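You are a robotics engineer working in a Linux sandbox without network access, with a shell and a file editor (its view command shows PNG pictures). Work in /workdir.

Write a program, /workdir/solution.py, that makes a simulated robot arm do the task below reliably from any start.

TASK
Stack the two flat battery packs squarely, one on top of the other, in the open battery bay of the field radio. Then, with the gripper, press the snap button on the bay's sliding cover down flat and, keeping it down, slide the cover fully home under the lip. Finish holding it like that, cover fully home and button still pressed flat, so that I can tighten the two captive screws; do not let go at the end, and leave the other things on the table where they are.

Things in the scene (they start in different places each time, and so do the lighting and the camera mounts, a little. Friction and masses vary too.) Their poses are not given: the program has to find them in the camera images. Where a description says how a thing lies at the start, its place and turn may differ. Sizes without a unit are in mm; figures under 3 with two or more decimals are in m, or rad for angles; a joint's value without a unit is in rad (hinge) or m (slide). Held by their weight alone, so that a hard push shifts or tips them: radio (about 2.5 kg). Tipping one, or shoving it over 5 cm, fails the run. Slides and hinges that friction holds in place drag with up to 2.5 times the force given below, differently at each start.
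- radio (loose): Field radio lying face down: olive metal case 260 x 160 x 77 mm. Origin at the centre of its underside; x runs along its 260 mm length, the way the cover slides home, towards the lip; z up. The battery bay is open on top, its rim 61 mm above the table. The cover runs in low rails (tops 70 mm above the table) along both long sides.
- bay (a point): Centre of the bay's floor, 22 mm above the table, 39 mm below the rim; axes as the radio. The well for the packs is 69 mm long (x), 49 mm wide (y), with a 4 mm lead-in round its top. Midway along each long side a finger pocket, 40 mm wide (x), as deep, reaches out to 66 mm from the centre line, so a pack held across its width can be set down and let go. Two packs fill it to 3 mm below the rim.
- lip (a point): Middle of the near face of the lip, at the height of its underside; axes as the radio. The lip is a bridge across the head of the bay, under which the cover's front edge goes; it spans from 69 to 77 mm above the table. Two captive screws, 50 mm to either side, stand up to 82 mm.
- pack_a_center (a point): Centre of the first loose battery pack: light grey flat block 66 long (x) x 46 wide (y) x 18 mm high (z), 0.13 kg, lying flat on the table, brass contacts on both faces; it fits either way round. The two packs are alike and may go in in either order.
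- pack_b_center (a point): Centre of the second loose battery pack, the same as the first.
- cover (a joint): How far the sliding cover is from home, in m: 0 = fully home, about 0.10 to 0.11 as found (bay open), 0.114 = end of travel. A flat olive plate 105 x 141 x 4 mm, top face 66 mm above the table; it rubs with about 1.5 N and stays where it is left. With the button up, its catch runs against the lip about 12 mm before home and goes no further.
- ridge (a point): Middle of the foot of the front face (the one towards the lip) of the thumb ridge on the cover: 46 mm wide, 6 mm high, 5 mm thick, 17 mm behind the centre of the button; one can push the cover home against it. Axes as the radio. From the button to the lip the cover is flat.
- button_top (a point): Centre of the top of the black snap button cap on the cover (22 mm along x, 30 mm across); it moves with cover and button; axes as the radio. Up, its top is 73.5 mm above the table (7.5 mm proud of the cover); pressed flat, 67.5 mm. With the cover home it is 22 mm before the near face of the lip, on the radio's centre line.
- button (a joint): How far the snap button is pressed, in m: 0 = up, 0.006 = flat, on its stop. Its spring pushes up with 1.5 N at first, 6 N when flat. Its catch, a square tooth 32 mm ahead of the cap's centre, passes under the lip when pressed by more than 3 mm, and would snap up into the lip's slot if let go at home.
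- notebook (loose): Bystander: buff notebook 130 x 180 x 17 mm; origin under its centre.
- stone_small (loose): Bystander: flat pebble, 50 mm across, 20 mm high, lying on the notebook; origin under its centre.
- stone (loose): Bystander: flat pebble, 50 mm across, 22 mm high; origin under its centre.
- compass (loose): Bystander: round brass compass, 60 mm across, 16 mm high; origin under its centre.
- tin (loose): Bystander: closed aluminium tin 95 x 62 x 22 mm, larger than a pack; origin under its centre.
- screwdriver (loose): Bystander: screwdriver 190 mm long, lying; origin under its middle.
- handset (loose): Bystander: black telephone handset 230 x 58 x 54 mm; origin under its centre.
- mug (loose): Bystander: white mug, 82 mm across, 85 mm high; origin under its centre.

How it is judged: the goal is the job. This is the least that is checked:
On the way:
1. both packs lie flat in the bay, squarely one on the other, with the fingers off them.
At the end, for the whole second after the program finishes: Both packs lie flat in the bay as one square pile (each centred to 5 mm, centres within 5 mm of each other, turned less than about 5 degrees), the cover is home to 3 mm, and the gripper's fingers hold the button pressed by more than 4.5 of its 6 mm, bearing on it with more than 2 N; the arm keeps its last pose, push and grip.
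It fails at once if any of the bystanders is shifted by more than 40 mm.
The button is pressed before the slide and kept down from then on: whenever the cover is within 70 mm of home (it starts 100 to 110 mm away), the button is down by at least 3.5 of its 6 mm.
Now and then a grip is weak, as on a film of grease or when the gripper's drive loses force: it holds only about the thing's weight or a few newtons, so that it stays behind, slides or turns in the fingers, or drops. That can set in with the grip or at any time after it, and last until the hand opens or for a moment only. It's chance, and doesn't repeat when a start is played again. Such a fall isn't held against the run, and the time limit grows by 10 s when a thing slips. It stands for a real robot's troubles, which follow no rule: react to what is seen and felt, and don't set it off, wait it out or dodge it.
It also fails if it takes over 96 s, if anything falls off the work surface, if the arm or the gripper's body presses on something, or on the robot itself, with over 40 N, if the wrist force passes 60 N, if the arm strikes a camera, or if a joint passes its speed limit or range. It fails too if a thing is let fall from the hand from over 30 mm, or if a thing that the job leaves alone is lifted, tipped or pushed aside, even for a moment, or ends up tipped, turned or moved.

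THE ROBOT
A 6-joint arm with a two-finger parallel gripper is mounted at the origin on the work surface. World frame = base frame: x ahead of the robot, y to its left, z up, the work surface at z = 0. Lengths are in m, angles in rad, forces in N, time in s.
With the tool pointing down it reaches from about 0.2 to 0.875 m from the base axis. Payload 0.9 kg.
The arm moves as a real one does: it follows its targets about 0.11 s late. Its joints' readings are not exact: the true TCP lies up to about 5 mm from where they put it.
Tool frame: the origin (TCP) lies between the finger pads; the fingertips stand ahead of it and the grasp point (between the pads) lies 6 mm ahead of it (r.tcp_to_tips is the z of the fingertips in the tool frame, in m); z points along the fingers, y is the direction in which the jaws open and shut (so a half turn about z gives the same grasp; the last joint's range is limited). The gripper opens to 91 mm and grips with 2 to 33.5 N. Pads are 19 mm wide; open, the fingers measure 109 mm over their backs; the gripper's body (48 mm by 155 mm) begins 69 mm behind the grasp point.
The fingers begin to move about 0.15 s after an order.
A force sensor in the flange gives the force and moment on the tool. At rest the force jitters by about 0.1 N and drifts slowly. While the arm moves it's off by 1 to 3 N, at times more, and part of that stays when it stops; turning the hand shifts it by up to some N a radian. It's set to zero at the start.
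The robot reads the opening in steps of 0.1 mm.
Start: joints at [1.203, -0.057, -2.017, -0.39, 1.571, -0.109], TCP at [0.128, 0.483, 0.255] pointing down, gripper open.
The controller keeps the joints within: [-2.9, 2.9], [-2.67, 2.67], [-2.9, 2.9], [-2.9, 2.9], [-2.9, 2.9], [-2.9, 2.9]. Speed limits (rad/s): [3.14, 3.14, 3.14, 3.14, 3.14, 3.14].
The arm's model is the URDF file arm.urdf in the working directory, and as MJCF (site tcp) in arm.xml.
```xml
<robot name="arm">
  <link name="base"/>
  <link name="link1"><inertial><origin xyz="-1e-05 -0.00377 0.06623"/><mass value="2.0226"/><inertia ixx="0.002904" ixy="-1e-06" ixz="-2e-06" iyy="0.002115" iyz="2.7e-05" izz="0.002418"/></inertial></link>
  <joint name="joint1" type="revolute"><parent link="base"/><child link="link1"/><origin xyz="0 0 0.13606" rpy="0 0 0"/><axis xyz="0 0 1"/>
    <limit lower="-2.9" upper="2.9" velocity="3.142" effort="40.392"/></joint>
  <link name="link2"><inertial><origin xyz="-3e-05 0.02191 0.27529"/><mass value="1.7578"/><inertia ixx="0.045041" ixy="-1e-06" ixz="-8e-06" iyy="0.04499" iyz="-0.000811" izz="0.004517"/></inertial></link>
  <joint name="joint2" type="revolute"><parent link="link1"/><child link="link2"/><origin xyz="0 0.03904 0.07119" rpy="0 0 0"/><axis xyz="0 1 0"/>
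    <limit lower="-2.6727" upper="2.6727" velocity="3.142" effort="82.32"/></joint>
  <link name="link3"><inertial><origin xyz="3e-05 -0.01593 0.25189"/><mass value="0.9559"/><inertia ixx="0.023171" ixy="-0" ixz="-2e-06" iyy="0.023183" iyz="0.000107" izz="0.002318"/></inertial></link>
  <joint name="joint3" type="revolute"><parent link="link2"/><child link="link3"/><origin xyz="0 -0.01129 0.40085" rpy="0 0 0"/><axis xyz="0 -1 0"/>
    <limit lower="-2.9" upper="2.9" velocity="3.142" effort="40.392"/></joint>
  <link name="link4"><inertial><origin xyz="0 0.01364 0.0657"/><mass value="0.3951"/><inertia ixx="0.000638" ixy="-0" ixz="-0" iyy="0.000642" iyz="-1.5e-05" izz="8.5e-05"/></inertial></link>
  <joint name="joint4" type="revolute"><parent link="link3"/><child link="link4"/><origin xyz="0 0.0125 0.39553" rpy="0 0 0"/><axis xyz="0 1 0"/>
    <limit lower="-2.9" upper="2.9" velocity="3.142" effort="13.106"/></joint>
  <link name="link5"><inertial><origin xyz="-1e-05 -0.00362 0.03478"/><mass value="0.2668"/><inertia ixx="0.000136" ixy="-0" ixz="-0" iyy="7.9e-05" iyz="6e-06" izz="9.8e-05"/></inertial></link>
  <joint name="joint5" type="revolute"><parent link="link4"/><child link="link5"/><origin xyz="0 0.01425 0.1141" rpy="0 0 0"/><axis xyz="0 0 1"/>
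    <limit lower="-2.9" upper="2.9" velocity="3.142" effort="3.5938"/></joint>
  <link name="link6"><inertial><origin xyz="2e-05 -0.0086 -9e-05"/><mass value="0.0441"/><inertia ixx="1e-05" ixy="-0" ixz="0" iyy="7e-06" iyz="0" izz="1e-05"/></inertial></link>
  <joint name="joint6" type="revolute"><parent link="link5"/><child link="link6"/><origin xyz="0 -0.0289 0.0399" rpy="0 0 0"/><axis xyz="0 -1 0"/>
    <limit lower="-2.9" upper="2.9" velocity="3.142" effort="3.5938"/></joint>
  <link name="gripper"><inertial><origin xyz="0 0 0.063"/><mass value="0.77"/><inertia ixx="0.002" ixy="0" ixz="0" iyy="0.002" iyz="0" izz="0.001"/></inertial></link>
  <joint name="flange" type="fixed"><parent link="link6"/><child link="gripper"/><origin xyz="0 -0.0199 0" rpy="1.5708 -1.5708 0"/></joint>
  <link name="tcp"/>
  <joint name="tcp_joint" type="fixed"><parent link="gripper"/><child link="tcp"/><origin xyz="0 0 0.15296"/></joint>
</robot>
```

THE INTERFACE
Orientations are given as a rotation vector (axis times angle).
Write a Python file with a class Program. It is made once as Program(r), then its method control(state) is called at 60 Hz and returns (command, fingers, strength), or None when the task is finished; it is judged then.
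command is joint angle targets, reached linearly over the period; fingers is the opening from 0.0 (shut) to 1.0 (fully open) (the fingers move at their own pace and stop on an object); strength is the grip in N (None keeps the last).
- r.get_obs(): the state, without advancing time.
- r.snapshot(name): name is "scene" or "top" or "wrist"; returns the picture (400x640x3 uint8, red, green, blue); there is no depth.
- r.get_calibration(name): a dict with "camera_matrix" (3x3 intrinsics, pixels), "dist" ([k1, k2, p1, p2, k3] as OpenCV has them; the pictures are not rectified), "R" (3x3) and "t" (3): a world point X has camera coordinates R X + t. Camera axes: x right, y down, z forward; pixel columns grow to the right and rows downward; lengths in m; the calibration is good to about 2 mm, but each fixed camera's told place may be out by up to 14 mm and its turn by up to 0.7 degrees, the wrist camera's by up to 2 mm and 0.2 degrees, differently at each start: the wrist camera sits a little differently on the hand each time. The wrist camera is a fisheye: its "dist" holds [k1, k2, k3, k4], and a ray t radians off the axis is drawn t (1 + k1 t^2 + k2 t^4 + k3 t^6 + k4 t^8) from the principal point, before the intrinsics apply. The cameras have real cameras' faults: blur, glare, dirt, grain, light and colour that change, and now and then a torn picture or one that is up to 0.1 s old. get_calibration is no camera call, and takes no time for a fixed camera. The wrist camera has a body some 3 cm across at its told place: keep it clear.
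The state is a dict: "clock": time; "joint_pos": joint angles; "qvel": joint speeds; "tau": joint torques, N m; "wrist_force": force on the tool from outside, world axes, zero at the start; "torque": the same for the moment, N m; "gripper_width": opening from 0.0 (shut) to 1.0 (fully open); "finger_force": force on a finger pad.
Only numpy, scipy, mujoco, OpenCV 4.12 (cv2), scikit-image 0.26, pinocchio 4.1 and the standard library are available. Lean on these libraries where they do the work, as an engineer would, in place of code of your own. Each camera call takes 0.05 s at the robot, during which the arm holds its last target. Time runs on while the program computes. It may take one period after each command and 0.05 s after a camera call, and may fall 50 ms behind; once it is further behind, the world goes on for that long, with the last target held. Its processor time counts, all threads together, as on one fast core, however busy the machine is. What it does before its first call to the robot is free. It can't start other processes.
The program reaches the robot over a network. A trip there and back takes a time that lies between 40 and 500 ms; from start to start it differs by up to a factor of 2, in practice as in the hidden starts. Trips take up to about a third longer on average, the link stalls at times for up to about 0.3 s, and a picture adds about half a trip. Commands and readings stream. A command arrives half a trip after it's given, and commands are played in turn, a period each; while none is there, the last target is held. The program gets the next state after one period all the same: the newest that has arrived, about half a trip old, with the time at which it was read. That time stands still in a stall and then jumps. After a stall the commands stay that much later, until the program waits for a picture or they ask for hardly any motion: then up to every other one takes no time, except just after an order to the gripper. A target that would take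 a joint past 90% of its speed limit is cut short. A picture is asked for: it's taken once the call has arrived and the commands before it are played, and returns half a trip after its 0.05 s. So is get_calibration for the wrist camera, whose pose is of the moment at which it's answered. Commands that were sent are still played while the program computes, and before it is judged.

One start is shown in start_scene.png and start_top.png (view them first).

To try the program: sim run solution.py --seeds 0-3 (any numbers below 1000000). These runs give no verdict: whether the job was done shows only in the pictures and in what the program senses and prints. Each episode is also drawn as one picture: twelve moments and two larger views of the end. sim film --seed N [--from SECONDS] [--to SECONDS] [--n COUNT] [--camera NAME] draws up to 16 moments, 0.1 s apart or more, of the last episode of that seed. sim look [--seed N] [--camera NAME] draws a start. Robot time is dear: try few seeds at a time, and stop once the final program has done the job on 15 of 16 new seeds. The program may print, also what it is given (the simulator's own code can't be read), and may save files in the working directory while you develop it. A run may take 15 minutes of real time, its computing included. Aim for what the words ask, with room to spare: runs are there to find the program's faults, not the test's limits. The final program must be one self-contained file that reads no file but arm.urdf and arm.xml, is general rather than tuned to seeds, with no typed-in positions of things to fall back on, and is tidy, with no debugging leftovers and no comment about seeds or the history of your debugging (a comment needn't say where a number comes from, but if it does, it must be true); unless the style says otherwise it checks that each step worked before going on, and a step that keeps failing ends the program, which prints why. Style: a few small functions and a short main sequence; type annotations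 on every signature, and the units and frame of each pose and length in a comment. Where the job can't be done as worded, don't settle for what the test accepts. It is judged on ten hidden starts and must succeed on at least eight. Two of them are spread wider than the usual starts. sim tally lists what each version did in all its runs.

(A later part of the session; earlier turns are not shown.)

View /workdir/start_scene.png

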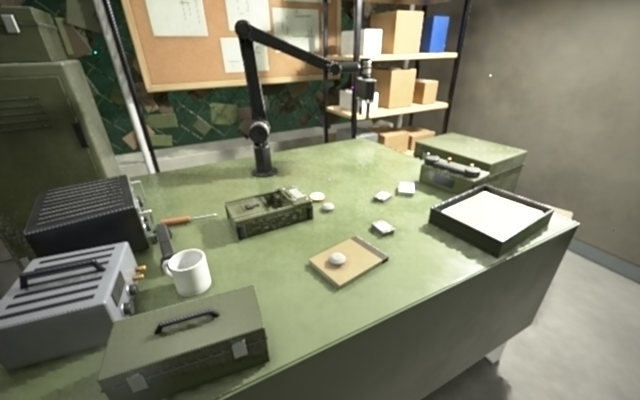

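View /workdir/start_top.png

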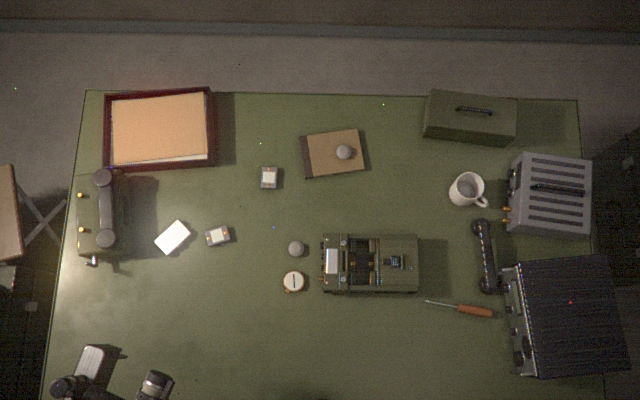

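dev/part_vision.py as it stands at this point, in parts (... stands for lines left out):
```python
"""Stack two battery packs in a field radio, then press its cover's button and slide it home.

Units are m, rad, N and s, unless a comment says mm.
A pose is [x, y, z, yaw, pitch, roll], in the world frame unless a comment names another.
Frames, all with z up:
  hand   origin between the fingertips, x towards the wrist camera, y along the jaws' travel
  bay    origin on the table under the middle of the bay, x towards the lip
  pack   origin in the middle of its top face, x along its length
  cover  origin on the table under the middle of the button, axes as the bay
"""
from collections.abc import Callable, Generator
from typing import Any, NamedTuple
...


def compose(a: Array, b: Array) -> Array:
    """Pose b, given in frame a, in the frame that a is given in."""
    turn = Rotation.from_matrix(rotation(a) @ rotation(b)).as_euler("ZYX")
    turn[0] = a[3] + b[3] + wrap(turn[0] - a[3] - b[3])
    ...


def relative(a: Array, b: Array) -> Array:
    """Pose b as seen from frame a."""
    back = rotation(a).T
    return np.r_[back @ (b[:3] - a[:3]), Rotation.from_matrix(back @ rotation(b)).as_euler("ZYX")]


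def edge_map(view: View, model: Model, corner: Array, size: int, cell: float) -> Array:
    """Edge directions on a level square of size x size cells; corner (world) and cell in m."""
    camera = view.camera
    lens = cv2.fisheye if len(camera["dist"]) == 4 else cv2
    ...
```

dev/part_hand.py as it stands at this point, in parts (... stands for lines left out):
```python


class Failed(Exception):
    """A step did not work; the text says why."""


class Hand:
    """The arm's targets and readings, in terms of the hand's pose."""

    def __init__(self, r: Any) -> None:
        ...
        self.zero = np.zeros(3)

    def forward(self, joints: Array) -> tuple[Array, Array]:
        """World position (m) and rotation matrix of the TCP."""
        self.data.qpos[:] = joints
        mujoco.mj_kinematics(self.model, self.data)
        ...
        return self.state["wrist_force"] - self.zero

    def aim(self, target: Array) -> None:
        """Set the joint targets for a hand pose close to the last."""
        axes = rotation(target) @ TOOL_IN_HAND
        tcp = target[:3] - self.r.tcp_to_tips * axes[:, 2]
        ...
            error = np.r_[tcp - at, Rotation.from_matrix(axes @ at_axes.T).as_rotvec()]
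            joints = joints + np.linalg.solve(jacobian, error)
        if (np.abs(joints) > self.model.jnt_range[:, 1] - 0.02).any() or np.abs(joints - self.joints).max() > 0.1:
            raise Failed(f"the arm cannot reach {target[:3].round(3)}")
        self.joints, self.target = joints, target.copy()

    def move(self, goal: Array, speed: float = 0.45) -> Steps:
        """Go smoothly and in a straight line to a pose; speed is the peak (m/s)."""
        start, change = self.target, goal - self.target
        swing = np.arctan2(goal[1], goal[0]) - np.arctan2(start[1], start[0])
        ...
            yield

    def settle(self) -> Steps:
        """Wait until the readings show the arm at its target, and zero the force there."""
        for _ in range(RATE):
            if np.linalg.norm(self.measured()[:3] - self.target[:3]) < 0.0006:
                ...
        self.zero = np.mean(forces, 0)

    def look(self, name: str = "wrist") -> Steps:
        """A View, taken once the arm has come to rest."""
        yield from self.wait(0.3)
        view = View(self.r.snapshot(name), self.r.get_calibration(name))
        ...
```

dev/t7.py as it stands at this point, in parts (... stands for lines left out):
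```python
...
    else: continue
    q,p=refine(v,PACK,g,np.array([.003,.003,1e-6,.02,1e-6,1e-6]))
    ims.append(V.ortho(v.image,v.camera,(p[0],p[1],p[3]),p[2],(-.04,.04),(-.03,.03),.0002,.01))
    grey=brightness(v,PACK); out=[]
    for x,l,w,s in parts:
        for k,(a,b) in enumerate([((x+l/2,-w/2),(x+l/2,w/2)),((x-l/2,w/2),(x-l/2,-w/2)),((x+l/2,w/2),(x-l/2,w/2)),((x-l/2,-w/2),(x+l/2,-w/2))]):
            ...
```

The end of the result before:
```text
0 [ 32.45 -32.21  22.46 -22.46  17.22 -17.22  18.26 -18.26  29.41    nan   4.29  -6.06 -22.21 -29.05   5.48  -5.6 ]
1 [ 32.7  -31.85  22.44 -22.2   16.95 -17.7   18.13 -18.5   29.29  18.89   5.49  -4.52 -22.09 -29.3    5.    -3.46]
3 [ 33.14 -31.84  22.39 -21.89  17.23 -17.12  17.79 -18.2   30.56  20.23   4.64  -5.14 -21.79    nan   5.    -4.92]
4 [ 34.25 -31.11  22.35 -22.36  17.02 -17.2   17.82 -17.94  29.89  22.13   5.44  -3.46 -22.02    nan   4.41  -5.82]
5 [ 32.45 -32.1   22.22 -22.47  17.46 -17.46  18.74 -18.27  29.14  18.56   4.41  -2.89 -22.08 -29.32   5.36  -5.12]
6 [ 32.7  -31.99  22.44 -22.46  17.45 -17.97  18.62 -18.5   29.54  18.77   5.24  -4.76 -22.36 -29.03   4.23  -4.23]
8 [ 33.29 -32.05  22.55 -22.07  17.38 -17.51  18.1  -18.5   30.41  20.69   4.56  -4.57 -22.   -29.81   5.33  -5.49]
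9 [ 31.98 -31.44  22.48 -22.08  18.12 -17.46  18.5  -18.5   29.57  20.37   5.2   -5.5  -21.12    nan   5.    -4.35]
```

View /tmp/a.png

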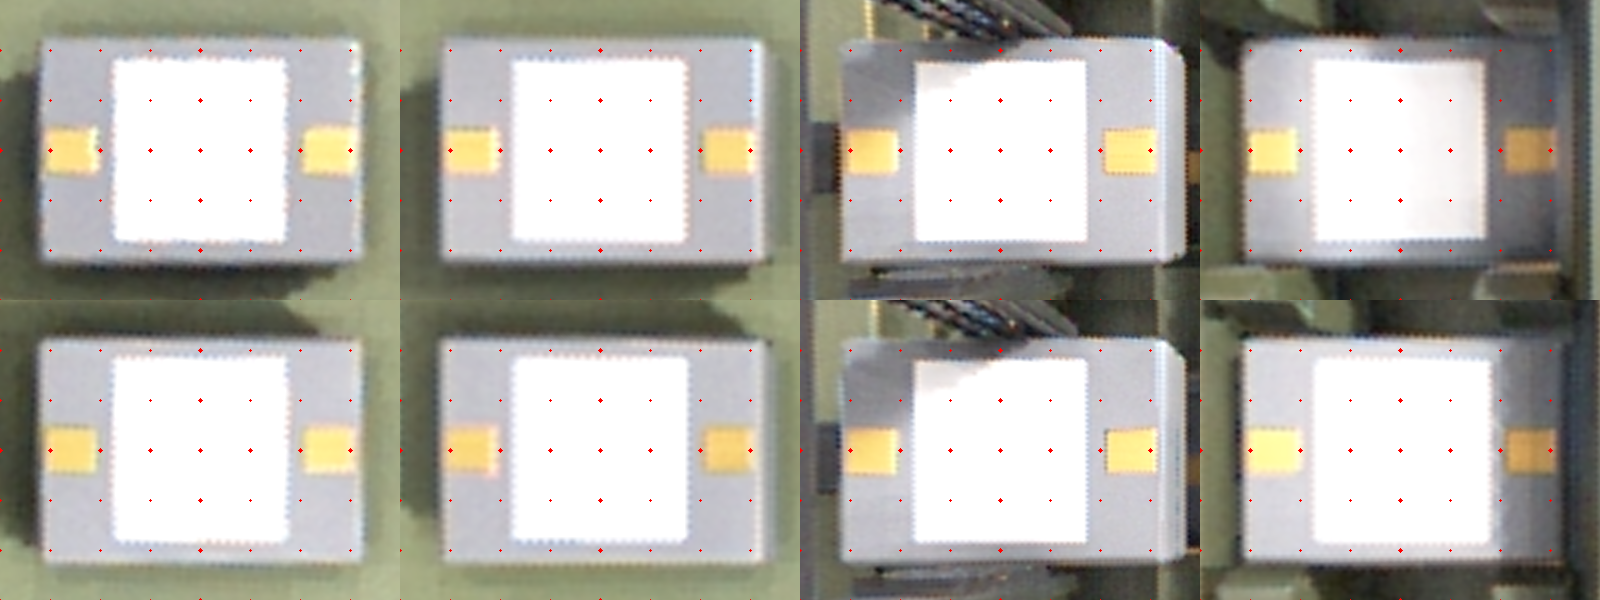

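```bash
cd /workdir; cat > solution.py <<'E'
"""Stack two battery packs in a field radio, then press its cover's button and slide it home.

Units are m, rad, N and s, unless a comment says mm.
A pose is [x, y, z, yaw, pitch, roll], in the world frame unless a comment names another.
Frames, all with z up:
  hand   origin between the fingertips, x towards the wrist camera, y along the jaws' travel
  bay    origin on the table under the middle of the bay, x towards the lip
  pack   origin in the middle of its top face, x along its length
  cover  origin on the table under the middle of the button, axes as the bay
"""
from collections.abc import Callable, Generator, Iterator
from typing import Any, NamedTuple

import cv2
import mujoco
import numpy as np
from scipy.optimize import least_squares
from scipy.spatial.transform import Rotation

Array = np.ndarray
Steps = Generator[None, None, Any]  # an action: it yields once per control period

RATE = 60  # control periods a second
TRIES = 5  # attempts at a step before the program gives up
UP = np.array([0.0, 0.0, 1.0])

JAW_TRAVEL = 0.091  # m
PACK_WIDTH, PACK_HEIGHT = 0.046, 0.018  # m
BAY_FLOOR, BAY_RIM = 0.022, 0.061  # m, z in the bay frame
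BUTTON_UP = 0.0735  # m, z in the cover frame
COVER_HOME = 0.0225  # m, x of the cover frame in the bay frame

TRAVEL_HEIGHT = 0.105  # m, world z of the fingertips: a held pack clears the radio
GRASP_OPENING = 0.058  # m
GRASP_DEPTH = 0.0135  # m from a pack's top face down to the fingertips
GRIP = 18.0  # N
STRADDLE_OPENING = 0.025  # m: one finger on the button, the other behind the thumb ridge
STRADDLE_X = -0.0155  # m, x of the hand in the cover frame
PRESS = 12.0  # N on the button, twice what its spring needs

cv2.setNumThreads(1)


class Failed(Exception):
    """A step did not work; the text says why."""


# ---------------------------------------------------------------- poses

def pose(x: float = 0, y: float = 0, z: float = 0, yaw: float = 0, pitch: float = 0, roll: float = 0) -> Array:
    return np.array([x, y, z, yaw, pitch, roll], float)


def rotation(p: Array) -> Array:
    return Rotation.from_euler("ZYX", p[3:]).as_matrix()


def wrap(angle: float, period: float = 2 * np.pi) -> float:
    return (angle + period / 2) % period - period / 2


def compose(a: Array, b: Array) -> Array:
    """Pose b, given in frame a, in the frame that a is given in."""
    turn = Rotation.from_matrix(rotation(a) @ rotation(b)).as_euler("ZYX")
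    turn[0] = a[3] + b[3] + wrap(turn[0] - a[3] - b[3])
    return np.r_[a[:3] + rotation(a) @ b[:3], turn]


def relative(a: Array, b: Array) -> Array:
    """Pose b as seen from frame a."""
    back = rotation(a).T
    return np.r_[back @ (b[:3] - a[:3]), Rotation.from_matrix(back @ rotation(b)).as_euler("ZYX")]


def facing(p: Array, preferred: float) -> Array:
    """Pose p turned by half turns to the yaw (rad) nearest the preferred one that the wrist can take."""
    bearing = np.arctan2(p[1], p[0])
    halves = min((n for n in range(-4, 5) if abs(p[3] + n * np.pi - bearing) < 2.6),
                 key=lambda n: abs(p[3] + n * np.pi - preferred))
    return compose(p, pose(yaw=halves * np.pi))


def above(p: Array) -> Array:
    """The level hand pose over p at travelling height."""
    return pose(p[0], p[1], TRAVEL_HEIGHT, p[3])


# ---------------------------------------------------------------- what things look like

class Model(NamedTuple):
    edges: Array  # rows: point on an edge (m), unit vector to its brighter side; the thing's frame
    colour: tuple[float, float, float]  # weights of red, green and blue that make "brightness"
    height: float  # m, z in the thing's frame of the plane that most edges lie near


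def outline(z: float, *corners: tuple[float, float]) -> Array:
    """Model rows for a level path (mm) that has its brighter side on the left."""
    rows = []
    for (x0, y0), (x1, y1) in zip(corners, corners[1:]):
        length = np.hypot(x1 - x0, y1 - y0)
        count = max(1, round(length / 2.5))
        rows += [[x0 + u * (x1 - x0), y0 + u * (y1 - y0), z, (y0 - y1) / length, (x1 - x0) / length, 0]
                 for u in (np.arange(count) + 0.5) / count]
    return np.array(rows) / [1000, 1000, 1000, 1, 1, 1]


def box(x: float, z: float, length: float, width: float, shade: int) -> Array:
    """A bright (shade 1) or dark (-1) rectangle on the x axis; mm."""
    signs = [(-1, -1), (1, -1), (1, 1), (-1, 1), (-1, -1)][::shade]
    return outline(z, *[(x + i * length / 2, j * width / 2) for i, j in signs])


def disc(x: float, y: float, z: float, radius: float) -> Array:
    """A bright disc; mm."""
    angles = np.linspace(0, 2 * np.pi, round(2.5 * radius) + 1)
    return outline(z, *zip(x + radius * np.cos(angles), y + radius * np.sin(angles)))


PACK = Model(np.vstack([  # mm, pack frame
    box(0, 0, 64.4, 44.6, 1), box(0, 0, 34.6, 36.4, 1),  # top face inside its chamfer, label
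    outline(0, (31, -4.8), (21, -4.8), (21, 4.8), (31, 4.8)),  # contacts
    outline(0, (-31, 4.8), (-21, 4.8), (-21, -4.8), (-31, -4.8)),
]), (0, 0, 1), 0.0)

RADIO = Model(np.vstack([  # mm, bay frame
    box(87, 77.5, 30.4, 70.4, 1), box(54, 77, 8.6, 57, -1),  # name plate, slot in the lip
    disc(55.5, 50, 82, 7.5), disc(55.5, -50, 82, 7.5),  # screws
    disc(100, 60, 78, 4), disc(100, -60, 78, 4),  # rivets
    outline(77, (44.5, 64), (44.5, -64)),  # near edge of the lip
    outline(70, (-38, 64.5), (40, 64.5)), outline(70, (40, -64.5), (-38, -64.5)),  # rails, inner edges
]), (0.33, 0.34, 0.33), 0.075)

COVER = Model(outline(  # mm, cover frame: the black button and its catch on the olive plate
    68, (-12, -16), (-12, 16), (12, 16), (12, 8.5), (36, 8.5), (36, -8.5), (12, -8.5), (12, -16), (-12, -16),
), (0.5, 1.5, -2.0), 0.068)

# How far each number of a pose may move in a fit (m, rad).
LEVEL = pose(0.003, 0.003, 0.004, 0.05)
TILTED = pose(0.003, 0.003, 0.008, 0.05, 0.15, 0.15)
IN_JAWS = pose(0.003, 0.003, 0.003, 0.02, 0.1)
SLIDING = pose(0.003, 0.003)


# ---------------------------------------------------------------- vision

class View(NamedTuple):
    image: Array  # rows x columns x RGB
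    camera: dict  # as get_calibration gives it


class Match(NamedTuple):
    score: float  # 0 to 1
    pose: Array


def lens(camera: dict) -> Any:
    """The part of OpenCV that models this camera."""
    return cv2.fisheye if len(camera["dist"]) == 4 else cv2


def project(camera: dict, points: Array, frame: Array) -> Array:
    """Pixels of points (m) that are given in the frame with this world pose."""
    local = (points @ rotation(frame).T + frame[:3]) @ camera["R"].T + camera["t"]
    return lens(camera).projectPoints(local[:, None], np.zeros(3), np.zeros(3),
                                      camera["camera_matrix"], camera["dist"])[0][:, 0]


def brightness(view: View, model: Model) -> Array:
    return cv2.GaussianBlur(view.image.astype(np.float32) @ np.float32(model.colour), (0, 0), 0.8)


def edge_map(view: View, model: Model, corner: Array, size: int, cell: float) -> Array:
    """Edge directions on a level square of size x size cells; corner (world) and cell in m."""
    camera = view.camera
    to_camera = np.c_[camera["R"][:, :2] * cell, camera["R"] @ corner + camera["t"]]
    maps = lens(camera).initUndistortRectifyMap(camera["camera_matrix"], camera["dist"], np.eye(3),
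                                                np.linalg.inv(to_camera), (size, size), cv2.CV_32FC1)
    flat = cv2.remap(brightness(view, model), *maps, cv2.INTER_LINEAR, borderMode=cv2.BORDER_REPLICATE)
    slope = np.dstack(np.gradient(cv2.GaussianBlur(flat, (0, 0), 0.6))[::-1])
    return slope / np.sqrt((slope ** 2).sum(2, keepdims=True) + 3.0 ** 2)


def search(view: View, model: Model, centre: Array, reach: float, turns: Array, cell: float) -> list[Match]:
    """The best places for the model on a grid (pitch cell, m) within reach (m) of the pose centre.

    turns are the yaws to try (rad, added to the centre's); height and tilt are the centre's."""
    margin = int(np.linalg.norm(model.edges[:, :2], axis=1).max() / cell) + 2
    steps = round(reach / cell)
    corner = centre[:3] + [-(steps + margin) * cell, -(steps + margin) * cell, model.height]
    edges = edge_map(view, model, corner, 2 * (steps + margin) + 1, cell)
    scores = []
    for turn in turns:
        spin = rotation(centre + pose(yaw=turn))[:2, :2]
        columns, rows = np.rint(model.edges[:, :2] @ spin.T / cell + margin).astype(int).T
        template = np.zeros((2 * margin + 1, 2 * margin + 1, 2), np.float32)
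        np.add.at(template, (rows, columns), model.edges[:, 3:5] @ spin.T / len(rows))
        scores.append(cv2.matchTemplate(edges, template, cv2.TM_CCORR))
    best, which = np.max(scores, 0), np.argmax(scores, 0)
    matches = []
    for _ in range(3):
        _, score, _, (column, row) = cv2.minMaxLoc(best)
        shift = pose((column - steps) * cell, (row - steps) * cell, 0, turns[which[row, column]])
        matches.append(Match(score, centre + shift))
        cv2.circle(best, (column, row), round(0.04 / cell), -1.0, -1)
    return matches


def steepest_rise(grey: Array, pixels: Array, normals: Array, reach: float) -> Array:
    """How far (pixels) along each normal the nearest strong edge lies; NaN where there is none."""
    offsets = np.arange(-reach - 0.5, reach + 0.6, 0.25)
    probes = (pixels[:, None] + offsets[:, None] * normals[:, None]).astype(np.float32)
    profile = cv2.remap(grey, probes, None, cv2.INTER_CUBIC, borderMode=cv2.BORDER_REPLICATE)
    rise, offsets = profile[:, 4:] - profile[:, :-4], offsets[2:-2]
    peaks = (rise > 2.5) & (rise >= np.roll(rise, 1, 1)) & (rise >= np.roll(rise, -1, 1)) & (abs(offsets) < reach)
    best = (peaks * rise * np.exp(-(offsets / reach) ** 2)).argmax(1)
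    return np.where(peaks.any(1), offsets[best], np.nan)


def edge_errors(view: View, model: Model, p: Array, reach: float) -> Callable[[Array], Array]:
    """Find the edges near the model at pose p; gives a function from pose to errors (pixels)."""
    points = model.edges[:, :3]
    pixels = project(view.camera, points, p)
    along = project(view.camera, points + 1e-4 * np.cross(model.edges[:, 3:], UP), p) - pixels
    normals = along[:, ::-1] * [1, -1] / np.linalg.norm(along, axis=1, keepdims=True)
    offsets = steepest_rise(brightness(view, model), pixels, normals, reach)
    seen = ~np.isnan(offsets)
    return lambda q: (((project(view.camera, points, q) - pixels) * normals).sum(1) - offsets)[seen]


def refine(views: list[View], model: Model, guess: Array, spread: Array) -> Match:
    """Fit the model's pose to the pictures; the score is the share of its edge points that agree."""
    change = np.zeros(6)  # in spreads
    for reach in (6.0, 4.0, 3.0, 2.5):  # pixels
        errors = [edge_errors(view, model, guess + change * spread, reach) for view in views]
        fit = least_squares(lambda c: np.concatenate([e(guess + c * spread) for e in errors] + [0.5 * c]),
                            change, loss="cauchy", f_scale=reach / 6, ftol=1e-3, max_nfev=10)
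        change = fit.x
    return Match((abs(fit.fun[:-6]) < 1).sum() / len(views) / len(model.edges), guess + change * spread)


def fit_near(view: View, model: Model, guess: Array, reach: float, spread: Array) -> Match:
    """Fit a thing that lies within reach (m) of the guessed pose."""
    turns = spread[3] * np.arange(-3, 4) if spread[3] else np.zeros(1)
    return refine([view], model, search(view, model, guess, reach, turns, 0.0012)[0].pose, spread)


def fit_packs(views: list[View], spot: Array) -> Iterator[Array]:
    """Poses of the packs seen near the spot: on the table, in the bay or on the radio, level ones first."""
    turns = np.radians(np.arange(0, 180, 7.5))
    for tilts in ([(0, 0)], [(0.5, 0), (-0.5, 0), (0, 0.5), (0, -0.5)]):  # rad, pitch and roll
        matches = [match for z in (0.018, 0.04, 0.058, 0.078, 0.097) for tilt in tilts for match in
                   search(views[-1], PACK, pose(spot[0], spot[1], z, 0, *tilt), 0.08, turns, 0.0015)]
        matches.sort(key=lambda match: 2 * np.linalg.norm(match.pose[:2] - spot[:2]) - match.score)
        for match in matches[:8]:
            fit = refine(views, PACK, match.pose, TILTED)
            if fit.score > 0.6:
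                yield fit.pose


# ---------------------------------------------------------------- the arm

class Hand:
    """The arm's targets and readings, in terms of the hand's pose."""

    TOOL = np.diag([1.0, -1.0, -1.0])  # the tool's axes in the hand frame

    def __init__(self, r: Any) -> None:
        self.model = mujoco.MjModel.from_xml_path("arm.xml")
        self.data = mujoco.MjData(self.model)
        self.r = r
        self.state = r.get_obs()
        self.joints = np.array(self.state["joint_pos"])
        self.target = self.measured()
        self.opening = GRASP_OPENING
        self.carrying = False
        self.zero = np.zeros(3)

    def forward(self, joints: Array) -> tuple[Array, Array]:
        """World position (m) and rotation matrix of the TCP."""
        self.data.qpos[:] = joints
        mujoco.mj_kinematics(self.model, self.data)
        return self.data.site("tcp").xpos.copy(), self.data.site("tcp").xmat.reshape(3, 3).copy()

    def measured(self) -> Array:
        """The hand's pose by the joints' readings."""
        tcp, axes = self.forward(self.state["joint_pos"])
        turn = Rotation.from_matrix(axes @ self.TOOL).as_euler("ZYX")
        return np.r_[tcp + self.r.tcp_to_tips * axes[:, 2], turn]

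    def width(self) -> float:
        """The gap between the fingers (m)."""
        return self.state["gripper_width"] * JAW_TRAVEL

    def force(self) -> Array:
        """Force on the hand (N, world axes), counted from the last settle."""
        return self.state["wrist_force"] - self.zero

    def aim(self, target: Array) -> None:
        """Set the joint targets for a hand pose close to the last."""
        axes = rotation(target) @ self.TOOL
        tcp = target[:3] - self.r.tcp_to_tips * axes[:, 2]
        jacobian = np.zeros((6, 6))
        joints = self.joints
        for _ in range(3):
            at, at_axes = self.forward(joints)
            mujoco.mj_comPos(self.model, self.data)
            mujoco.mj_jacSite(self.model, self.data, jacobian[:3], jacobian[3:], 0)
            error = np.r_[tcp - at, Rotation.from_matrix(axes @ at_axes.T).as_rotvec()]
            joints = joints + np.linalg.solve(jacobian, error)
        if (abs(joints) > self.model.jnt_range[:, 1] - 0.03).any() or abs(joints - self.joints).max() > 0.06:
            raise Failed(f"the arm cannot reach {target[:3].round(3)}")
        self.joints, self.target = joints, target.copy()

    def wait(self, seconds: float = 1 / RATE) -> Steps:
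        """Hold the targets, and watch that a carried pack stays between the fingers."""
        for _ in range(round(seconds * RATE)):
            yield
            if self.carrying and self.width() < PACK_WIDTH - 0.006:
                self.carrying = False
                raise Failed("the pack slipped out of the fingers")

    def move(self, goal: Array, speed: float = 0.45) -> Steps:
        """Go smoothly and in a straight line to a pose; speed is the peak (m/s)."""
        start, change = self.target, goal - self.target
        swing = np.arctan2(goal[1], goal[0]) - np.arctan2(start[1], start[0])
        turn = max(abs(change[3] - swing), *abs(change[4:]))
        length = np.linalg.norm(change[:3])
        seconds = max(1.875 * length / speed, 2.2 * length ** 0.5, turn, 0.7 * turn ** 0.5, 0.1)
        for u in np.linspace(0, 1, round(seconds * RATE) + 1)[1:]:
            self.aim(start + change * u ** 3 * (10 - 15 * u + 6 * u * u))
            yield from self.wait()

    def glide(self, velocity: Array) -> Steps:
        """Move for one period at this velocity (m/s, world axes)."""
        self.aim(self.target + pose(*velocity / RATE))
        yield from self.wait()

    def lower(self, z: float, speed: float, limit: float) -> Steps:
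        """Go down to world z (m) at speed (m/s); stop and return True if limit (N) is felt first."""
        while self.force()[2] < limit:
            if self.target[2] <= z:
                return False
            yield from self.glide(-speed * UP)
        return True

    def settle(self) -> Steps:
        """Wait until the readings show the arm at its target, and zero the force there."""
        for _ in range(RATE):
            if np.linalg.norm(self.measured()[:3] - self.target[:3]) < 0.0006:
                break
            yield from self.wait()
        forces = []
        for _ in range(10):
            yield from self.wait()
            forces.append(self.state["wrist_force"])
        self.zero = np.mean(forces, 0)

    def set_jaws(self, opening: float) -> Steps:
        """Open or shut the fingers to a gap (m), and wait until they get there or grip something."""
        self.opening = opening
        for _ in range(2 * RATE):
            yield from self.wait()
            gripping = opening < self.width() and self.state["finger_force"] > GRIP / 2
            if gripping or abs(self.width() - opening) < 0.001:
                break

    def look(self, camera: str = "wrist") -> Steps:
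        """A View, taken once the arm has come to rest."""
        yield from self.wait(0.35)
        view = View(self.r.snapshot(camera), self.r.get_calibration(camera))
        self.state = self.r.get_obs()
        return view


# ---------------------------------------------------------------- the packs

def seat(bay: Array, level: int) -> Array:
    """The pose of a pack in the bay, with `level` packs under it."""
    return compose(bay, pose(z=BAY_FLOOR + (level + 1) * PACK_HEIGHT))


def is_seated(pack: Array, bay: Array, level: int) -> bool:
    error = relative(seat(bay, level), pack)
    error[3] = wrap(error[3], np.pi)
    return bool((abs(error) < pose(0.0045, 0.0045, 0.007, 0.07, 0.12, 0.12)).all())


def survey(hand: Hand) -> Steps:
    """Rough poses from the top camera: the bay's, and those of the things most like packs."""
    for _ in range(TRIES):
        view = yield from hand.look("top")
        workspace = pose(0.5, 0.0, 0.0)  # middle of the square that is searched
        radio = search(view, RADIO, workspace, 0.42, np.radians(np.arange(-180, 180, 5)), 0.003)[0]
        packs = search(view, PACK, workspace + pose(z=PACK_HEIGHT), 0.55, np.radians(np.arange(0, 180, 10)), 0.0025)
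        if radio.score > 0.55:
            return radio.pose, [pack.pose for pack in packs]
    raise Failed("the top camera does not show the radio")


def locate_pack(hand: Hand, spot: Array, bay: Array, level: int) -> Steps:
    """The pose of a pack near the spot, from two wrist pictures; None if only the lower one is there."""
    views = []
    for back in (0.0, 0.07):  # m along the hand's x; the second puts the camera over the spot
        yield from hand.move(compose(above(facing(spot, bay[3])), pose(-back)))
        views.append((yield from hand.look()))
    return next((pack for pack in fit_packs(views, spot) if level == 0 or not is_seated(pack, bay, 0)), None)


def find_pack(hand: Hand, spot: Array, bay: Array, level: int, park: Array) -> Steps:
    """The pose of the pack to be loaded: near the spot, or wherever the top camera shows one."""
    for turn in (0, np.pi / 2):  # a second side, in case of glare
        pack = yield from locate_pack(hand, spot + pose(yaw=turn), bay, level)
        if pack is not None:
            return pack
    yield from hand.move(park)
    _, spots = yield from survey(hand)
    for spot in spots:
        if np.linalg.norm(spot[:2] - bay[:2]) > 0.035 or level == 0:
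            pack = yield from locate_pack(hand, spot, bay, level)
            if pack is not None:
                return pack
    raise Failed("no loose pack is to be seen")


def pick(hand: Hand, pack: Array, bay: Array) -> Steps:
    """Grip the pack across its width and lift it."""
    pack = facing(pack, bay[3])
    middle = compose(pack, pose(z=-PACK_HEIGHT / 2))
    middle[4:] = 0, np.clip(middle[5], -0.35, 0.35) if abs(middle[5]) > 0.1 else 0
    grasp = compose(middle, pose(z=PACK_HEIGHT / 2 - GRASP_DEPTH))
    yield from hand.move(pose(*grasp[:2], max(TRAVEL_HEIGHT, grasp[2] + 0.03), *grasp[3:]))
    yield from hand.move(grasp + pose(z=0.024))
    yield from hand.settle()
    blocked = yield from hand.lower(grasp[2], 0.02, 4.0)
    if blocked and hand.measured()[2] > grasp[2] + 0.007:
        raise Failed("a finger landed on something beside the pack")
    yield from hand.set_jaws(0.0)
    yield from hand.wait(0.1)
    if abs(hand.width() - PACK_WIDTH) > 0.004:
        raise Failed(f"the fingers shut to {hand.width() * 1000:.0f} mm, not on a pack's width")
    hand.carrying = True
    yield from hand.move(pose(*grasp[:2], max(TRAVEL_HEIGHT, grasp[2] + 0.03), grasp[3]))


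def sight(hand: Hand, model: Model, guess: Array, spread: Array, station: Array, name: str) -> Steps:
    """A thing's pose from the wrist camera; station is the hand's pose for it (world)."""
    for shift in (pose(), pose(y=0.04, z=0.01), pose(y=-0.04, z=0.01), pose(x=-0.04, z=0.03)):  # hand frame
        yield from hand.move(compose(station, shift))
        fit = fit_near((yield from hand.look()), model, guess, 0.035, spread)
        if fit.score > 0.5:
            return fit.pose
    raise Failed(f"the wrist camera does not show the {name}")


def line_up(hand: Hand, bay: Array) -> Steps:
    """Bring the held pack just over the bay: (the bay's pose, the pack's pose in the hand frame)."""
    bay = yield from sight(hand, RADIO, bay, LEVEL, above(facing(bay, bay[3])), "radio")
    over = facing(bay, bay[3]) + pose(z=BAY_RIM + 0.028)
    yield from hand.move(over)
    for _ in range(TRIES):
        view = yield from hand.look()
        radio = fit_near(view, RADIO, bay, 0.008, LEVEL)
        held = [compose(hand.measured(), pose(z=GRASP_DEPTH, pitch=pitch)) for pitch in (0, -0.35, 0.35, -0.7, 0.7)]
        for guess in held:
            pack = fit_near(view, PACK, guess, 0.015, IN_JAWS)
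            if pack.score > 0.55:
                return radio.pose if radio.score > 0.5 else bay, relative(hand.measured(), pack.pose)
    return bay, pose(z=GRASP_DEPTH)


def set_down(hand: Hand, bay: Array, grip: Array, level: int) -> Steps:
    """Lower the held pack (its pose in the hand frame is grip) until it rests, and let go."""
    middle = compose(grip, pose(z=-PACK_HEIGHT / 2))
    rest = compose(facing(seat(bay, level), bay[3]), pose(z=-PACK_HEIGHT / 2, yaw=-grip[3]))
    rest = compose(rest, pose(*-middle[:3]))
    dip = 0.033 * abs(np.sin(grip[4]))  # m that the lower end of a tilted pack hangs down
    yield from hand.move(rest + pose(z=BAY_RIM - BAY_FLOOR - level * PACK_HEIGHT + 0.006 + dip))
    yield from hand.settle()
    touched = yield from hand.lower(rest[2] + 0.005, 0.025, 6.0)
    if not touched or dip > 0.003:
        touched = yield from hand.lower(rest[2] - 0.012, 0.008, 3.0 if dip < 0.003 else 9.0)
    height = hand.measured()[2]
    if height > rest[2] + 0.008:
        raise Failed("the pack jammed above its seat")
    yield from hand.move(hand.target + pose(z=height - hand.target[2] if touched else 0))
    hand.carrying = False
    yield from hand.set_jaws(GRASP_OPENING)
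    yield from hand.move(above(hand.target))


def back_off(hand: Hand) -> Steps:
    """Rise clear after a failed step, opening the fingers unless they hold a pack."""
    if not hand.carrying:
        yield from hand.set_jaws(GRASP_OPENING)
    yield from hand.move(above(hand.target))


def load_pack(hand: Hand, spot: Array, bay: Array, level: int, park: Array) -> Steps:
    """Put the pack near the spot into the bay, until it is seen seated there; returns the bay's pose."""
    trouble = None
    for _ in range(TRIES + 1):
        try:
            if trouble:
                yield from back_off(hand)
            if not hand.carrying:
                pack = yield from find_pack(hand, spot, bay, level, park)
                if is_seated(pack, bay, level):
                    return bay
                yield from pick(hand, pack, bay)
            bay, grip = yield from line_up(hand, bay)
            yield from set_down(hand, bay, grip, level)
            spot, trouble = bay, None
        except Failed as failure:
            print(f"pack {level + 1}: {failure}")
            spot, trouble = pose(*hand.measured()[:4]), failure
    raise Failed(f"pack {level + 1} is not seated: {trouble or 'it keeps lying askew'}")


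# ---------------------------------------------------------------- the cover

def press_button(hand: Hand, bay: Array) -> Steps:
    """Press the button flat with one finger; returns how far (m) the cover is from home."""
    hand.opening = STRADDLE_OPENING
    cover = compose(bay, pose(COVER_HOME - 0.105))
    straddle = pose(STRADDLE_X, 0, BUTTON_UP + 0.005, -np.pi / 2)  # cover frame
    for _ in range(TRIES):
        station = facing(compose(cover, straddle), np.arctan2(cover[1], cover[0]))
        cover = yield from sight(hand, COVER, cover, SLIDING, above(station), "button")
        yield from hand.move(facing(compose(cover, straddle), station[3]))
        yield from hand.settle()
        lowest = cover[2] + BUTTON_UP - 0.016
        yield from hand.lower(lowest, 0.006, 3.0)
        springy_from = hand.measured()[2]
        on_stop = yield from hand.lower(lowest, 0.005, 9.0)
        if on_stop and springy_from - hand.measured()[2] > 0.002:
            return COVER_HOME - relative(bay, cover)[0]
        print("the button did not give like a spring under the finger")
        yield from hand.move(above(hand.target))
    raise Failed("the button could not be pressed")


def bear_and_push(hand: Hand, bay: Array, speed: float) -> Steps:
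    """One period of pressing the button while moving home at speed (m/s); returns the push (N)."""
    axes = rotation(bay)
    force = hand.force() @ axes  # bay frame
    yield from hand.glide(axes @ [speed, 0.0003 * force[1], 0.00015 * (force[2] - PRESS)])
    return -force[0]


def slide_home(hand: Hand, bay: Array, distance: float) -> Steps:
    """Slide the cover the distance (m) to its stop with the button held down, and keep it there."""
    def to_go() -> float:
        return distance - relative(bay, hand.measured())[0] + start

    start = relative(bay, hand.measured())[0]
    for _ in range(RATE // 2):
        yield from bear_and_push(hand, bay, 0.0)
    pushes = []
    while to_go() > 0.018:
        pushes.append((yield from bear_and_push(hand, bay, 0.02 if hand.force()[2] > 7.5 else 0.0)))
        if np.mean(pushes[-5:]) > 12 or len(pushes) > 15 * RATE:
            raise Failed(f"the cover sticks {to_go() * 1000:.0f} mm from home")
    drag = np.median(pushes[-RATE:])
    while np.mean(pushes[-8:]) < drag + (4 if to_go() < 0.004 else 8):
        pushes.append((yield from bear_and_push(hand, bay, 0.007)))
        if to_go() < -0.015:
            raise Failed("the cover's stop was not felt")
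    for _ in range(RATE):
        yield from bear_and_push(hand, bay, 0.0)
    if to_go() > 0.006 or hand.force()[2] < 8:
        raise Failed(f"the cover is {to_go() * 1000:.0f} mm from home, with {hand.force()[2]:.0f} N on the button")


# ---------------------------------------------------------------- the job

def job(hand: Hand) -> Steps:
    park = hand.target  # out of the top camera's way
    bay, spots = yield from survey(hand)
    for level in range(2):
        bay = yield from load_pack(hand, spots[level], bay, level, park)
    distance = yield from press_button(hand, bay)
    yield from slide_home(hand, bay, distance)
    print("Done: packs stacked, cover home, button held down.")


class Program:
    def __init__(self, r: Any) -> None:
        self.hand = Hand(r)
        self.steps = job(self.hand)

    def control(self, state: dict) -> tuple[Array, float, float] | None:
        self.hand.state = state
        try:
            next(self.steps)
        except StopIteration:
            return None
        except Failed as failure:
            print(f"Stopped: {failure}")
            return None
        return self.hand.joints, self.hand.opening / JAW_TRAVEL, GRIP
E
cat > dev/trace.py <<'E'


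import pickle as _pk, time as _t, inspect as _i
np.set_printoptions(suppress=True,precision=1,linewidth=170)
_H=[None];_LOG=[];_PICS=[];_EV=[]
def _S(x):
    if isinstance(x,Match): return '(%.2f %s)'%(x.score,_S(x.pose))
    if isinstance(x,np.ndarray) and x.shape==(6,): return str(np.r_[x[:3]*1000,np.degrees(x[3:])])
    if isinstance(x,(tuple,list)): return ' '.join(_S(y) for y in x)
    if isinstance(x,float): return '%.4f'%x
    return str(x)
def _say(*a): _EV.append('%5.1f '%_H[0].state['clock']+' '.join(map(str,a)))
def _wrapg(n):
    f=globals()[n]
    def g(*a):
        r=yield from f(*a); _say(n,_S(r),'| at',_S(_H[0].measured())[:60],'F',_H[0].force()); return r
    globals()[n]=g
for _n in 'survey pick line_up set_down press_button slide_home'.split(): _wrapg(_n)
_ref=refine
def refine(views,model,guess,spread):
    m=_ref(views,model,guess,spread); _say('   fit','PACK' if model is PACK else 'RADIO' if model is RADIO else 'COVER',len(views),'pic',len(_PICS)-1,_S(m)); return m
_seat=is_seated
def is_seated(p,b,l):
    r=_seat(p,b,l); e=relative(seat(b,l),p)
    if abs(e[:2]).max()<.05: _say('   seated',l,r,_S(e))
    return r
_look=Hand.look
def look(s,c='wrist'):
    v=yield from _look(s,c); _PICS.append((tuple(v),s.measured())); return v
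Hand.look=look
_low=Hand.lower
def lower(s,z,v,l):
    r=yield from _low(s,z,v,l); _say('   lower',r,'to %.1f meas %.1f'%(z*1000,s.measured()[2]*1000),s.force()); return r
Hand.lower=lower
_job=job
def job(h):
    try: yield from _job(h)
    finally:
        if _H[0].r is not None: pass
_P=Program
class Program(_P):
    def __init__(s,r): super().__init__(r); _H[0]=s.hand
    def control(s,st):
        h=s.hand; out=super().control(st)
        _LOG.append(np.r_[st['clock'],h.target,h.measured(),h.force(),st['torque'],h.width(),st['finger_force'],h.carrying])
        if out is None:
            _PICS.append(((h.r.snapshot('wrist'),h.r.get_calibration('wrist')),h.measured()))
            n='dev/data/r%d'%(_t.time()*10%1e7); _pk.dump((np.array(_LOG),_PICS),open(n+'.pkl','wb')); open(n+'.txt','w').write('\n'.join(_EV)+'\n'); print(n)
        return out
E
cat solution.py dev/trace.py > dev/traced.py; sim run dev/traced.py --seeds 1-3; cat dev/data/r*.txt
```

```text
seed 1: ran (58.8 s, 1.96 s of it while the program computed)
  peaks (forces smoothed over 0.04 s; joint_speed as a share of its limit): {'wrist_N': 12.74, 'joint_speed': 0.61}
  printed:
    Stopped: the cover's stop was not felt
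    dev/data/r2236595
seed 2: ran (63.13 s, 2.38 s of it while the program computed)
  peaks (forces smoothed over 0.04 s; joint_speed as a share of its limit): {'wrist_N': 13.65, 'joint_speed': 0.61}
  printed:
    pack 1: the pack slipped out of the fingers
    Stopped: the cover's stop was not felt
    dev/data/r2236705
seed 3: ran (54.33 s, 2.11 s of it while the program computed)
  peaks (forces smoothed over 0.04 s; joint_speed as a share of its limit): {'wrist_N': 13.85, 'joint_speed': 0.62}
  printed:
    Done: packs stacked, cover home, button held down.
    dev/data/r2236546
seed 1 drawn, picture: /workdir/pics/film_6_1.png
seed 2 drawn, picture: /workdir/pics/film_6_2.png
seed 3 drawn, picture: /workdir/pics/film_6_3.png
3 run
  0.5 survey [ 578. -114.    0.   95.    0.    0.] [465. 135.  18. 160.   0.   0.] [685.  142.5  18.   20.    0.    0. ] [ 77.5 447.5  18.  160.    0.    0. ] | at [127.4 482.9 236.7  75.2   0.3   0.1] F [ 0.1 -0.3  0.1]
  5.5    fit PACK 2 pic 2 (0.94 [462.  149.8  18.  162.4  -0.5   0. ])
  8.8    lower False to 4.5 meas 7.7 [-0.4  0.5  0.1]
 10.0 pick None | at [461.  149.7  92.8 162.5  -0.    0.2] F [ 0.   0.1 -2.1]
 11.8    fit RADIO 1 pic 3 (0.84 [575.  -99.    1.6  94.4   0.    0. ])
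 12.7    fit RADIO 1 pic 4 (0.81 [574.9 -99.3   1.1  94.3   0.    0. ])
 12.7    fit PACK 1 pic 4 (0.82 [576.  -99.  102.9  94.4  -0.5  -0. ])
 12.7 line_up [574.9 -99.3   1.1  94.3   0.    0. ] [-0.7 -0.7 12.4 -0.1 -0.4 -0. ] | at [575.2 -98.3  90.6  94.4  -0.   -0. ] F [ 0.8  0.6 -1.3]
 15.0    lower False to 33.7 meas 37.8 [-0.2  0.1 -0.1]
 16.1    lower True to 16.7 meas 26.5 [-0.7  0.1  3.3]
 17.2 set_down None | at [573.5 -99.9  92.3  94.3   0.1   0. ] F [0.7 0.1 2.7]
 19.0    fit PACK 2 pic 6 (0.76 [575.8 -98.5  40.9  94.3  -3.1   0.9])
 19.0    seated 0 True [ 0.7 -1.  -0.2 -0.1 -3.1  0.9]
 22.8    fit PACK 2 pic 8 (0.82 [680.7 158.7  17.5  23.5  -1.2   1.4])
 26.2    lower False to 4.0 meas 7.4 [-0.1 -0.2  0.4]
 27.4 pick None | at [680.7 157.6  93.1  23.4   0.1   0. ] F [-0.5  0.5  0.2]
 29.6    fit RADIO 1 pic 9 (0.85 [574.9 -98.8   1.4  94.3   0.    0. ])
 30.4    fit RADIO 1 pic 10 (0.82 [575.1 -98.6   1.1  94.4   0.    0. ])
 30.4    fit PACK 1 pic 10 (0.80 [575.6 -98.3 104.3  94.4  -0.3   0. ])
 30.4 line_up [575.1 -98.6   1.1  94.4   0.    0. ] [ 0.4 -0.9 13.9  0.1 -0.3  0. ] | at [574.8 -98.8  90.4  94.3  -0.    0. ] F [-0.2  0.2 -0.5]
 32.1    lower False to 50.2 meas 53.9 [ 0.2 -0.6  0.5]
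 33.1    lower True to 33.2 meas 43.8 [-1.   0.6  3.8]
 34.1 set_down None | at [573.5 -99.6  91.9  94.3   0.    0.1] F [-0.1 -0.7  1.5]
 36.0    fit PACK 2 pic 12 (0.91 [576.  -98.6  58.9  94.2  -1.8   1.9])
 36.0    seated 0 False [-0.1 -0.9 17.8 -0.3 -1.8  1.9]
 36.0    seated 1 True [-0.1 -0.9 -0.2 -0.3 -1.8  1.9]
 38.3    fit COVER 1 pic 13 (0.59 [ 581.9 -181.9    1.1   94.4    0.     0. ])
 40.8    lower True to 58.6 meas 71.0 [-1.9  0.8  3. ]
 41.8    lower True to 58.6 meas 66.9 [-4.6  2.1  9. ]
 41.8 press_button 0.1061 | at [ 583.8 -197.2   66.9    4.5   -0.1   -0. ] F [-4.6  2.1  9. ]
 52.8 slide_home None | at [575.2 -94.2  66.8   3.7  -0.7  -1.3] F [ 1.  -8.3  8.5]
  0.5 survey [464. -33.   0. 110.   0.   0.] [477.5 347.5  18.    0.    0.    0. ] [510. 160.  18. 140.   0.   0.] [ 72.5 482.5  18.   60.    0.    0. ] | at [127.4 482.9 236.7  75.2   0.3   0.1] F [0.2 0.2 0.2]
  5.6    fit PACK 2 pic 2 (0.93 [487.6 328.8  16.8   4.8   0.    0.8])
 11.3    lower False to 3.3 meas 7.2 [-0.   0.3  0.3]
 12.5 pick None | at [486.8 328.2  87.2   4.8   0.1  -0.1] F [0.2 0.6 0.3]
 15.7    fit RADIO 1 pic 3 (0.72 [472.7 -50.5  -1.2 111.4   0.    0. ])
 16.6    fit RADIO 1 pic 4 (0.83 [472.5 -50.4  -1.  111.3   0.    0. ])
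 16.6    fit PACK 1 pic 4 (0.81 [473.5 -51.7 102.3 111.4  -0.9  -0.1])
 16.6 line_up [472.5 -50.4  -1.  111.3   0.    0. ] [-1.4 -0.2 14.5 -0.  -0.8 -0. ] | at [472.8 -50.4  87.8 111.4  -0.1  -0.1] F [ 4.7  2.3 -1. ]
 19.0    lower False to 29.5 meas 34.3 [ 0.1 -0.2  0.3]
 19.7    lower True to 12.5 meas 25.1 [-1.6 -0.3  3.8]
 20.9 set_down None | at [471.5 -49.3  87.9 111.3   0.    0. ] F [-0.6 -1.6  1.5]
 22.8    fit PACK 2 pic 6 (0.81 [472.9 -51.2  39.4 111.6  -3.5   0. ])
 22.8    seated 0 True [-0.8 -0.   0.4  0.3 -3.5  0. ]
 26.0    fit PACK 2 pic 8 (0.93 [520.6 142.4  18.4 137.7  -1.    0.6])
 29.3    lower False to 4.9 meas 9.6 [-1.1 -0.9 -0.3]
 30.6 pick None | at [519.3 142.1  81.1 137.7  -0.1   0.2] F [-0.3 -0.2 -1.3]
 32.1    fit RADIO 1 pic 9 (0.85 [472.6 -50.4  -0.8 111.3   0.    0. ])
 33.0    fit RADIO 1 pic 10 (0.78 [472.5 -50.8  -0.5 111.2   0.    0. ])
 33.0    fit PACK 1 pic 10 (0.71 [472.3 -49.  101.8 111.1   0.6  -0. ])
 33.0 line_up [472.5 -50.8  -0.5 111.2   0.    0. ] [ 1.  -0.2 13.7 -0.3  0.7 -0. ] | at [472.5 -50.   88.1 111.3  -0.   -0. ] F [-0.7 -1.7 -1.3]
 34.9    lower False to 48.8 meas 53.6 [ 0.1 -0.3  0.6]
 35.6    lower True to 31.8 meas 44.7 [-1.7  0.1  3.6]
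 36.7 set_down None | at [471.8 -53.1  85.7 111.3  -0.    0.1] F [ 0.1 -1.   3.1]
 38.6    fit PACK 2 pic 12 (0.86 [473.2 -51.5  57.8 111.4  -0.6  -0.3])
 38.6    seated 0 False [-0.8 -0.4 18.2  0.2 -0.6 -0.3]
 38.6    seated 1 True [-0.8 -0.4  0.2  0.2 -0.6 -0.3]
 41.0    fit COVER 1 pic 13 (0.48 [ 503.1 -128.5   -0.5  111.2    0.     0. ])
 42.1    fit COVER 1 pic 14 (0.53 [ 503.6 -127.5   -0.5  111.2    0.     0. ])
 44.8    lower True to 57.0 meas 70.0 [-1.1  0.1  3.2]
 45.5    lower True to 57.0 meas 66.9 [-3.7  1.4  9.2]
 45.5 press_button 0.1052 | at [ 509.9 -141.7   66.9   21.2   -0.1   -0.1] F [-3.7  1.4  9.2]
  0.5 survey [ 473. -129.    0.   70.    0.    0.] [347.5 280.   18.  140.    0.    0. ] [605.  172.5  18.  130.    0.    0. ] [ 645. -420.   18.   30.    0.    0.] | at [127.4 482.9 236.7  75.2   0.3   0.1] F [-0.  -0.3  0.3]
  5.0    fit PACK 2 pic 2 (0.89 [332.5 277.7  17.  137.7   0.8   0.1])
  8.4    lower False to 3.5 meas 7.7 [ 0.9 -0.5  0.2]
 12.5    fit PACK 2 pic 4 (0.89 [332.  277.3  16.5 137.2  -0.1   1.1])
 15.6    lower False to 3.0 meas 7.3 [-0.6 -0.2  0.5]
 16.8 pick None | at [331.1 276.6  82.9 137.2   0.1   0.2] F [-0.4 -0.9 -0.8]
 19.4    fit RADIO 1 pic 5 (0.79 [ 460.5 -131.4    0.2   71.8    0.     0. ])
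 20.5    fit RADIO 1 pic 6 (0.81 [ 460.1 -131.2   -0.3   71.8    0.     0. ])
 20.5    fit PACK 1 pic 6 (0.72 [ 461.1 -133.1   95.    72.1    0.1   -0. ])
 20.5 line_up [ 460.1 -131.2   -0.3   71.8    0.     0. ] [-1.5 -1.   5.8  0.3  0.2  0. ] | at [ 460.6 -131.4   89.2   71.9   -0.    -0. ] F [-0.2 -1.3 -1.2]
 22.8    lower False to 38.8 meas 43.8 [-0.8 -1.   0.3]
 23.9    lower True to 21.8 meas 31.1 [-0.8 -0.3  3.4]
 25.1 set_down None | at [ 458.6 -129.2   73.1   71.6   -0.     0.2] F [-1.  -0.2  0.7]
 27.1    fit PACK 2 pic 8 (0.75 [ 461.5 -130.5   38.4   70.4   -3.4    3.1])
 27.1    seated 0 True [ 1.1 -1.1 -1.3 -1.4 -3.4  3.1]
 31.2    fit PACK 2 pic 10 (0.83 [588.9 172.3  18.4 130.7  -2.5   3.2])
 34.7    lower False to 4.9 meas 10.8 [-0.6  0.2 -0.1]
 36.0 pick None | at [586.8 171.9  67.6 130.7  -0.1   0.2] F [-0.6  0.4 -0.8]
 38.1    fit RADIO 1 pic 11 (0.87 [ 460.2 -131.4    0.1   71.9    0.     0. ])
 39.1    fit RADIO 1 pic 12 (0.80 [ 460.1 -131.5   -0.4   71.7    0.     0. ])
 39.1    fit PACK 1 pic 12 (0.66 [ 460.8 -132.1   99.6   72.5    2.5    0. ])
 39.1 line_up [ 460.1 -131.5   -0.4   71.7    0.     0. ] [-0.7 -0.9 10.5  0.6  2.5  0. ] | at [ 460.1 -131.2   89.1   71.9   -0.     0. ] F [ 0.3 -0.6 -1.3]
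 40.8    lower False to 52.1 meas 58.2 [0.2 0.7 0.2]
 42.0    lower True to 35.1 meas 44.7 [-1.1  0.9  3.7]
 43.1 set_down None | at [ 458.3 -129.6   75.9   71.1   -0.1    0.2] F [ 0.1 -0.4  3.1]
 45.3    fit PACK 2 pic 14 (0.86 [ 461.2 -131.4   57.6   71.3   -1.7    0.1])
 45.3    seated 0 False [ 0.5 -1.1 18.  -0.4 -1.7  0.1]
 45.3    seated 1 True [ 0.5 -1.1 -0.  -0.4 -1.7  0.1]
 47.8    fit COVER 1 pic 15 (0.52 [ 432.  -214.6   -0.4   71.7    0.     0. ])
 50.2    lower True to 57.1 meas 70.9 [-1.4  0.8  3.1]
 51.1    lower True to 57.1 meas 66.7 [-4.3  3.1  9.2]
 51.1 press_button 0.1102 | at [ 427.9 -229.2   66.7  -18.2   -0.1   -0. ] F [-4.3  3.1  9.2]
```

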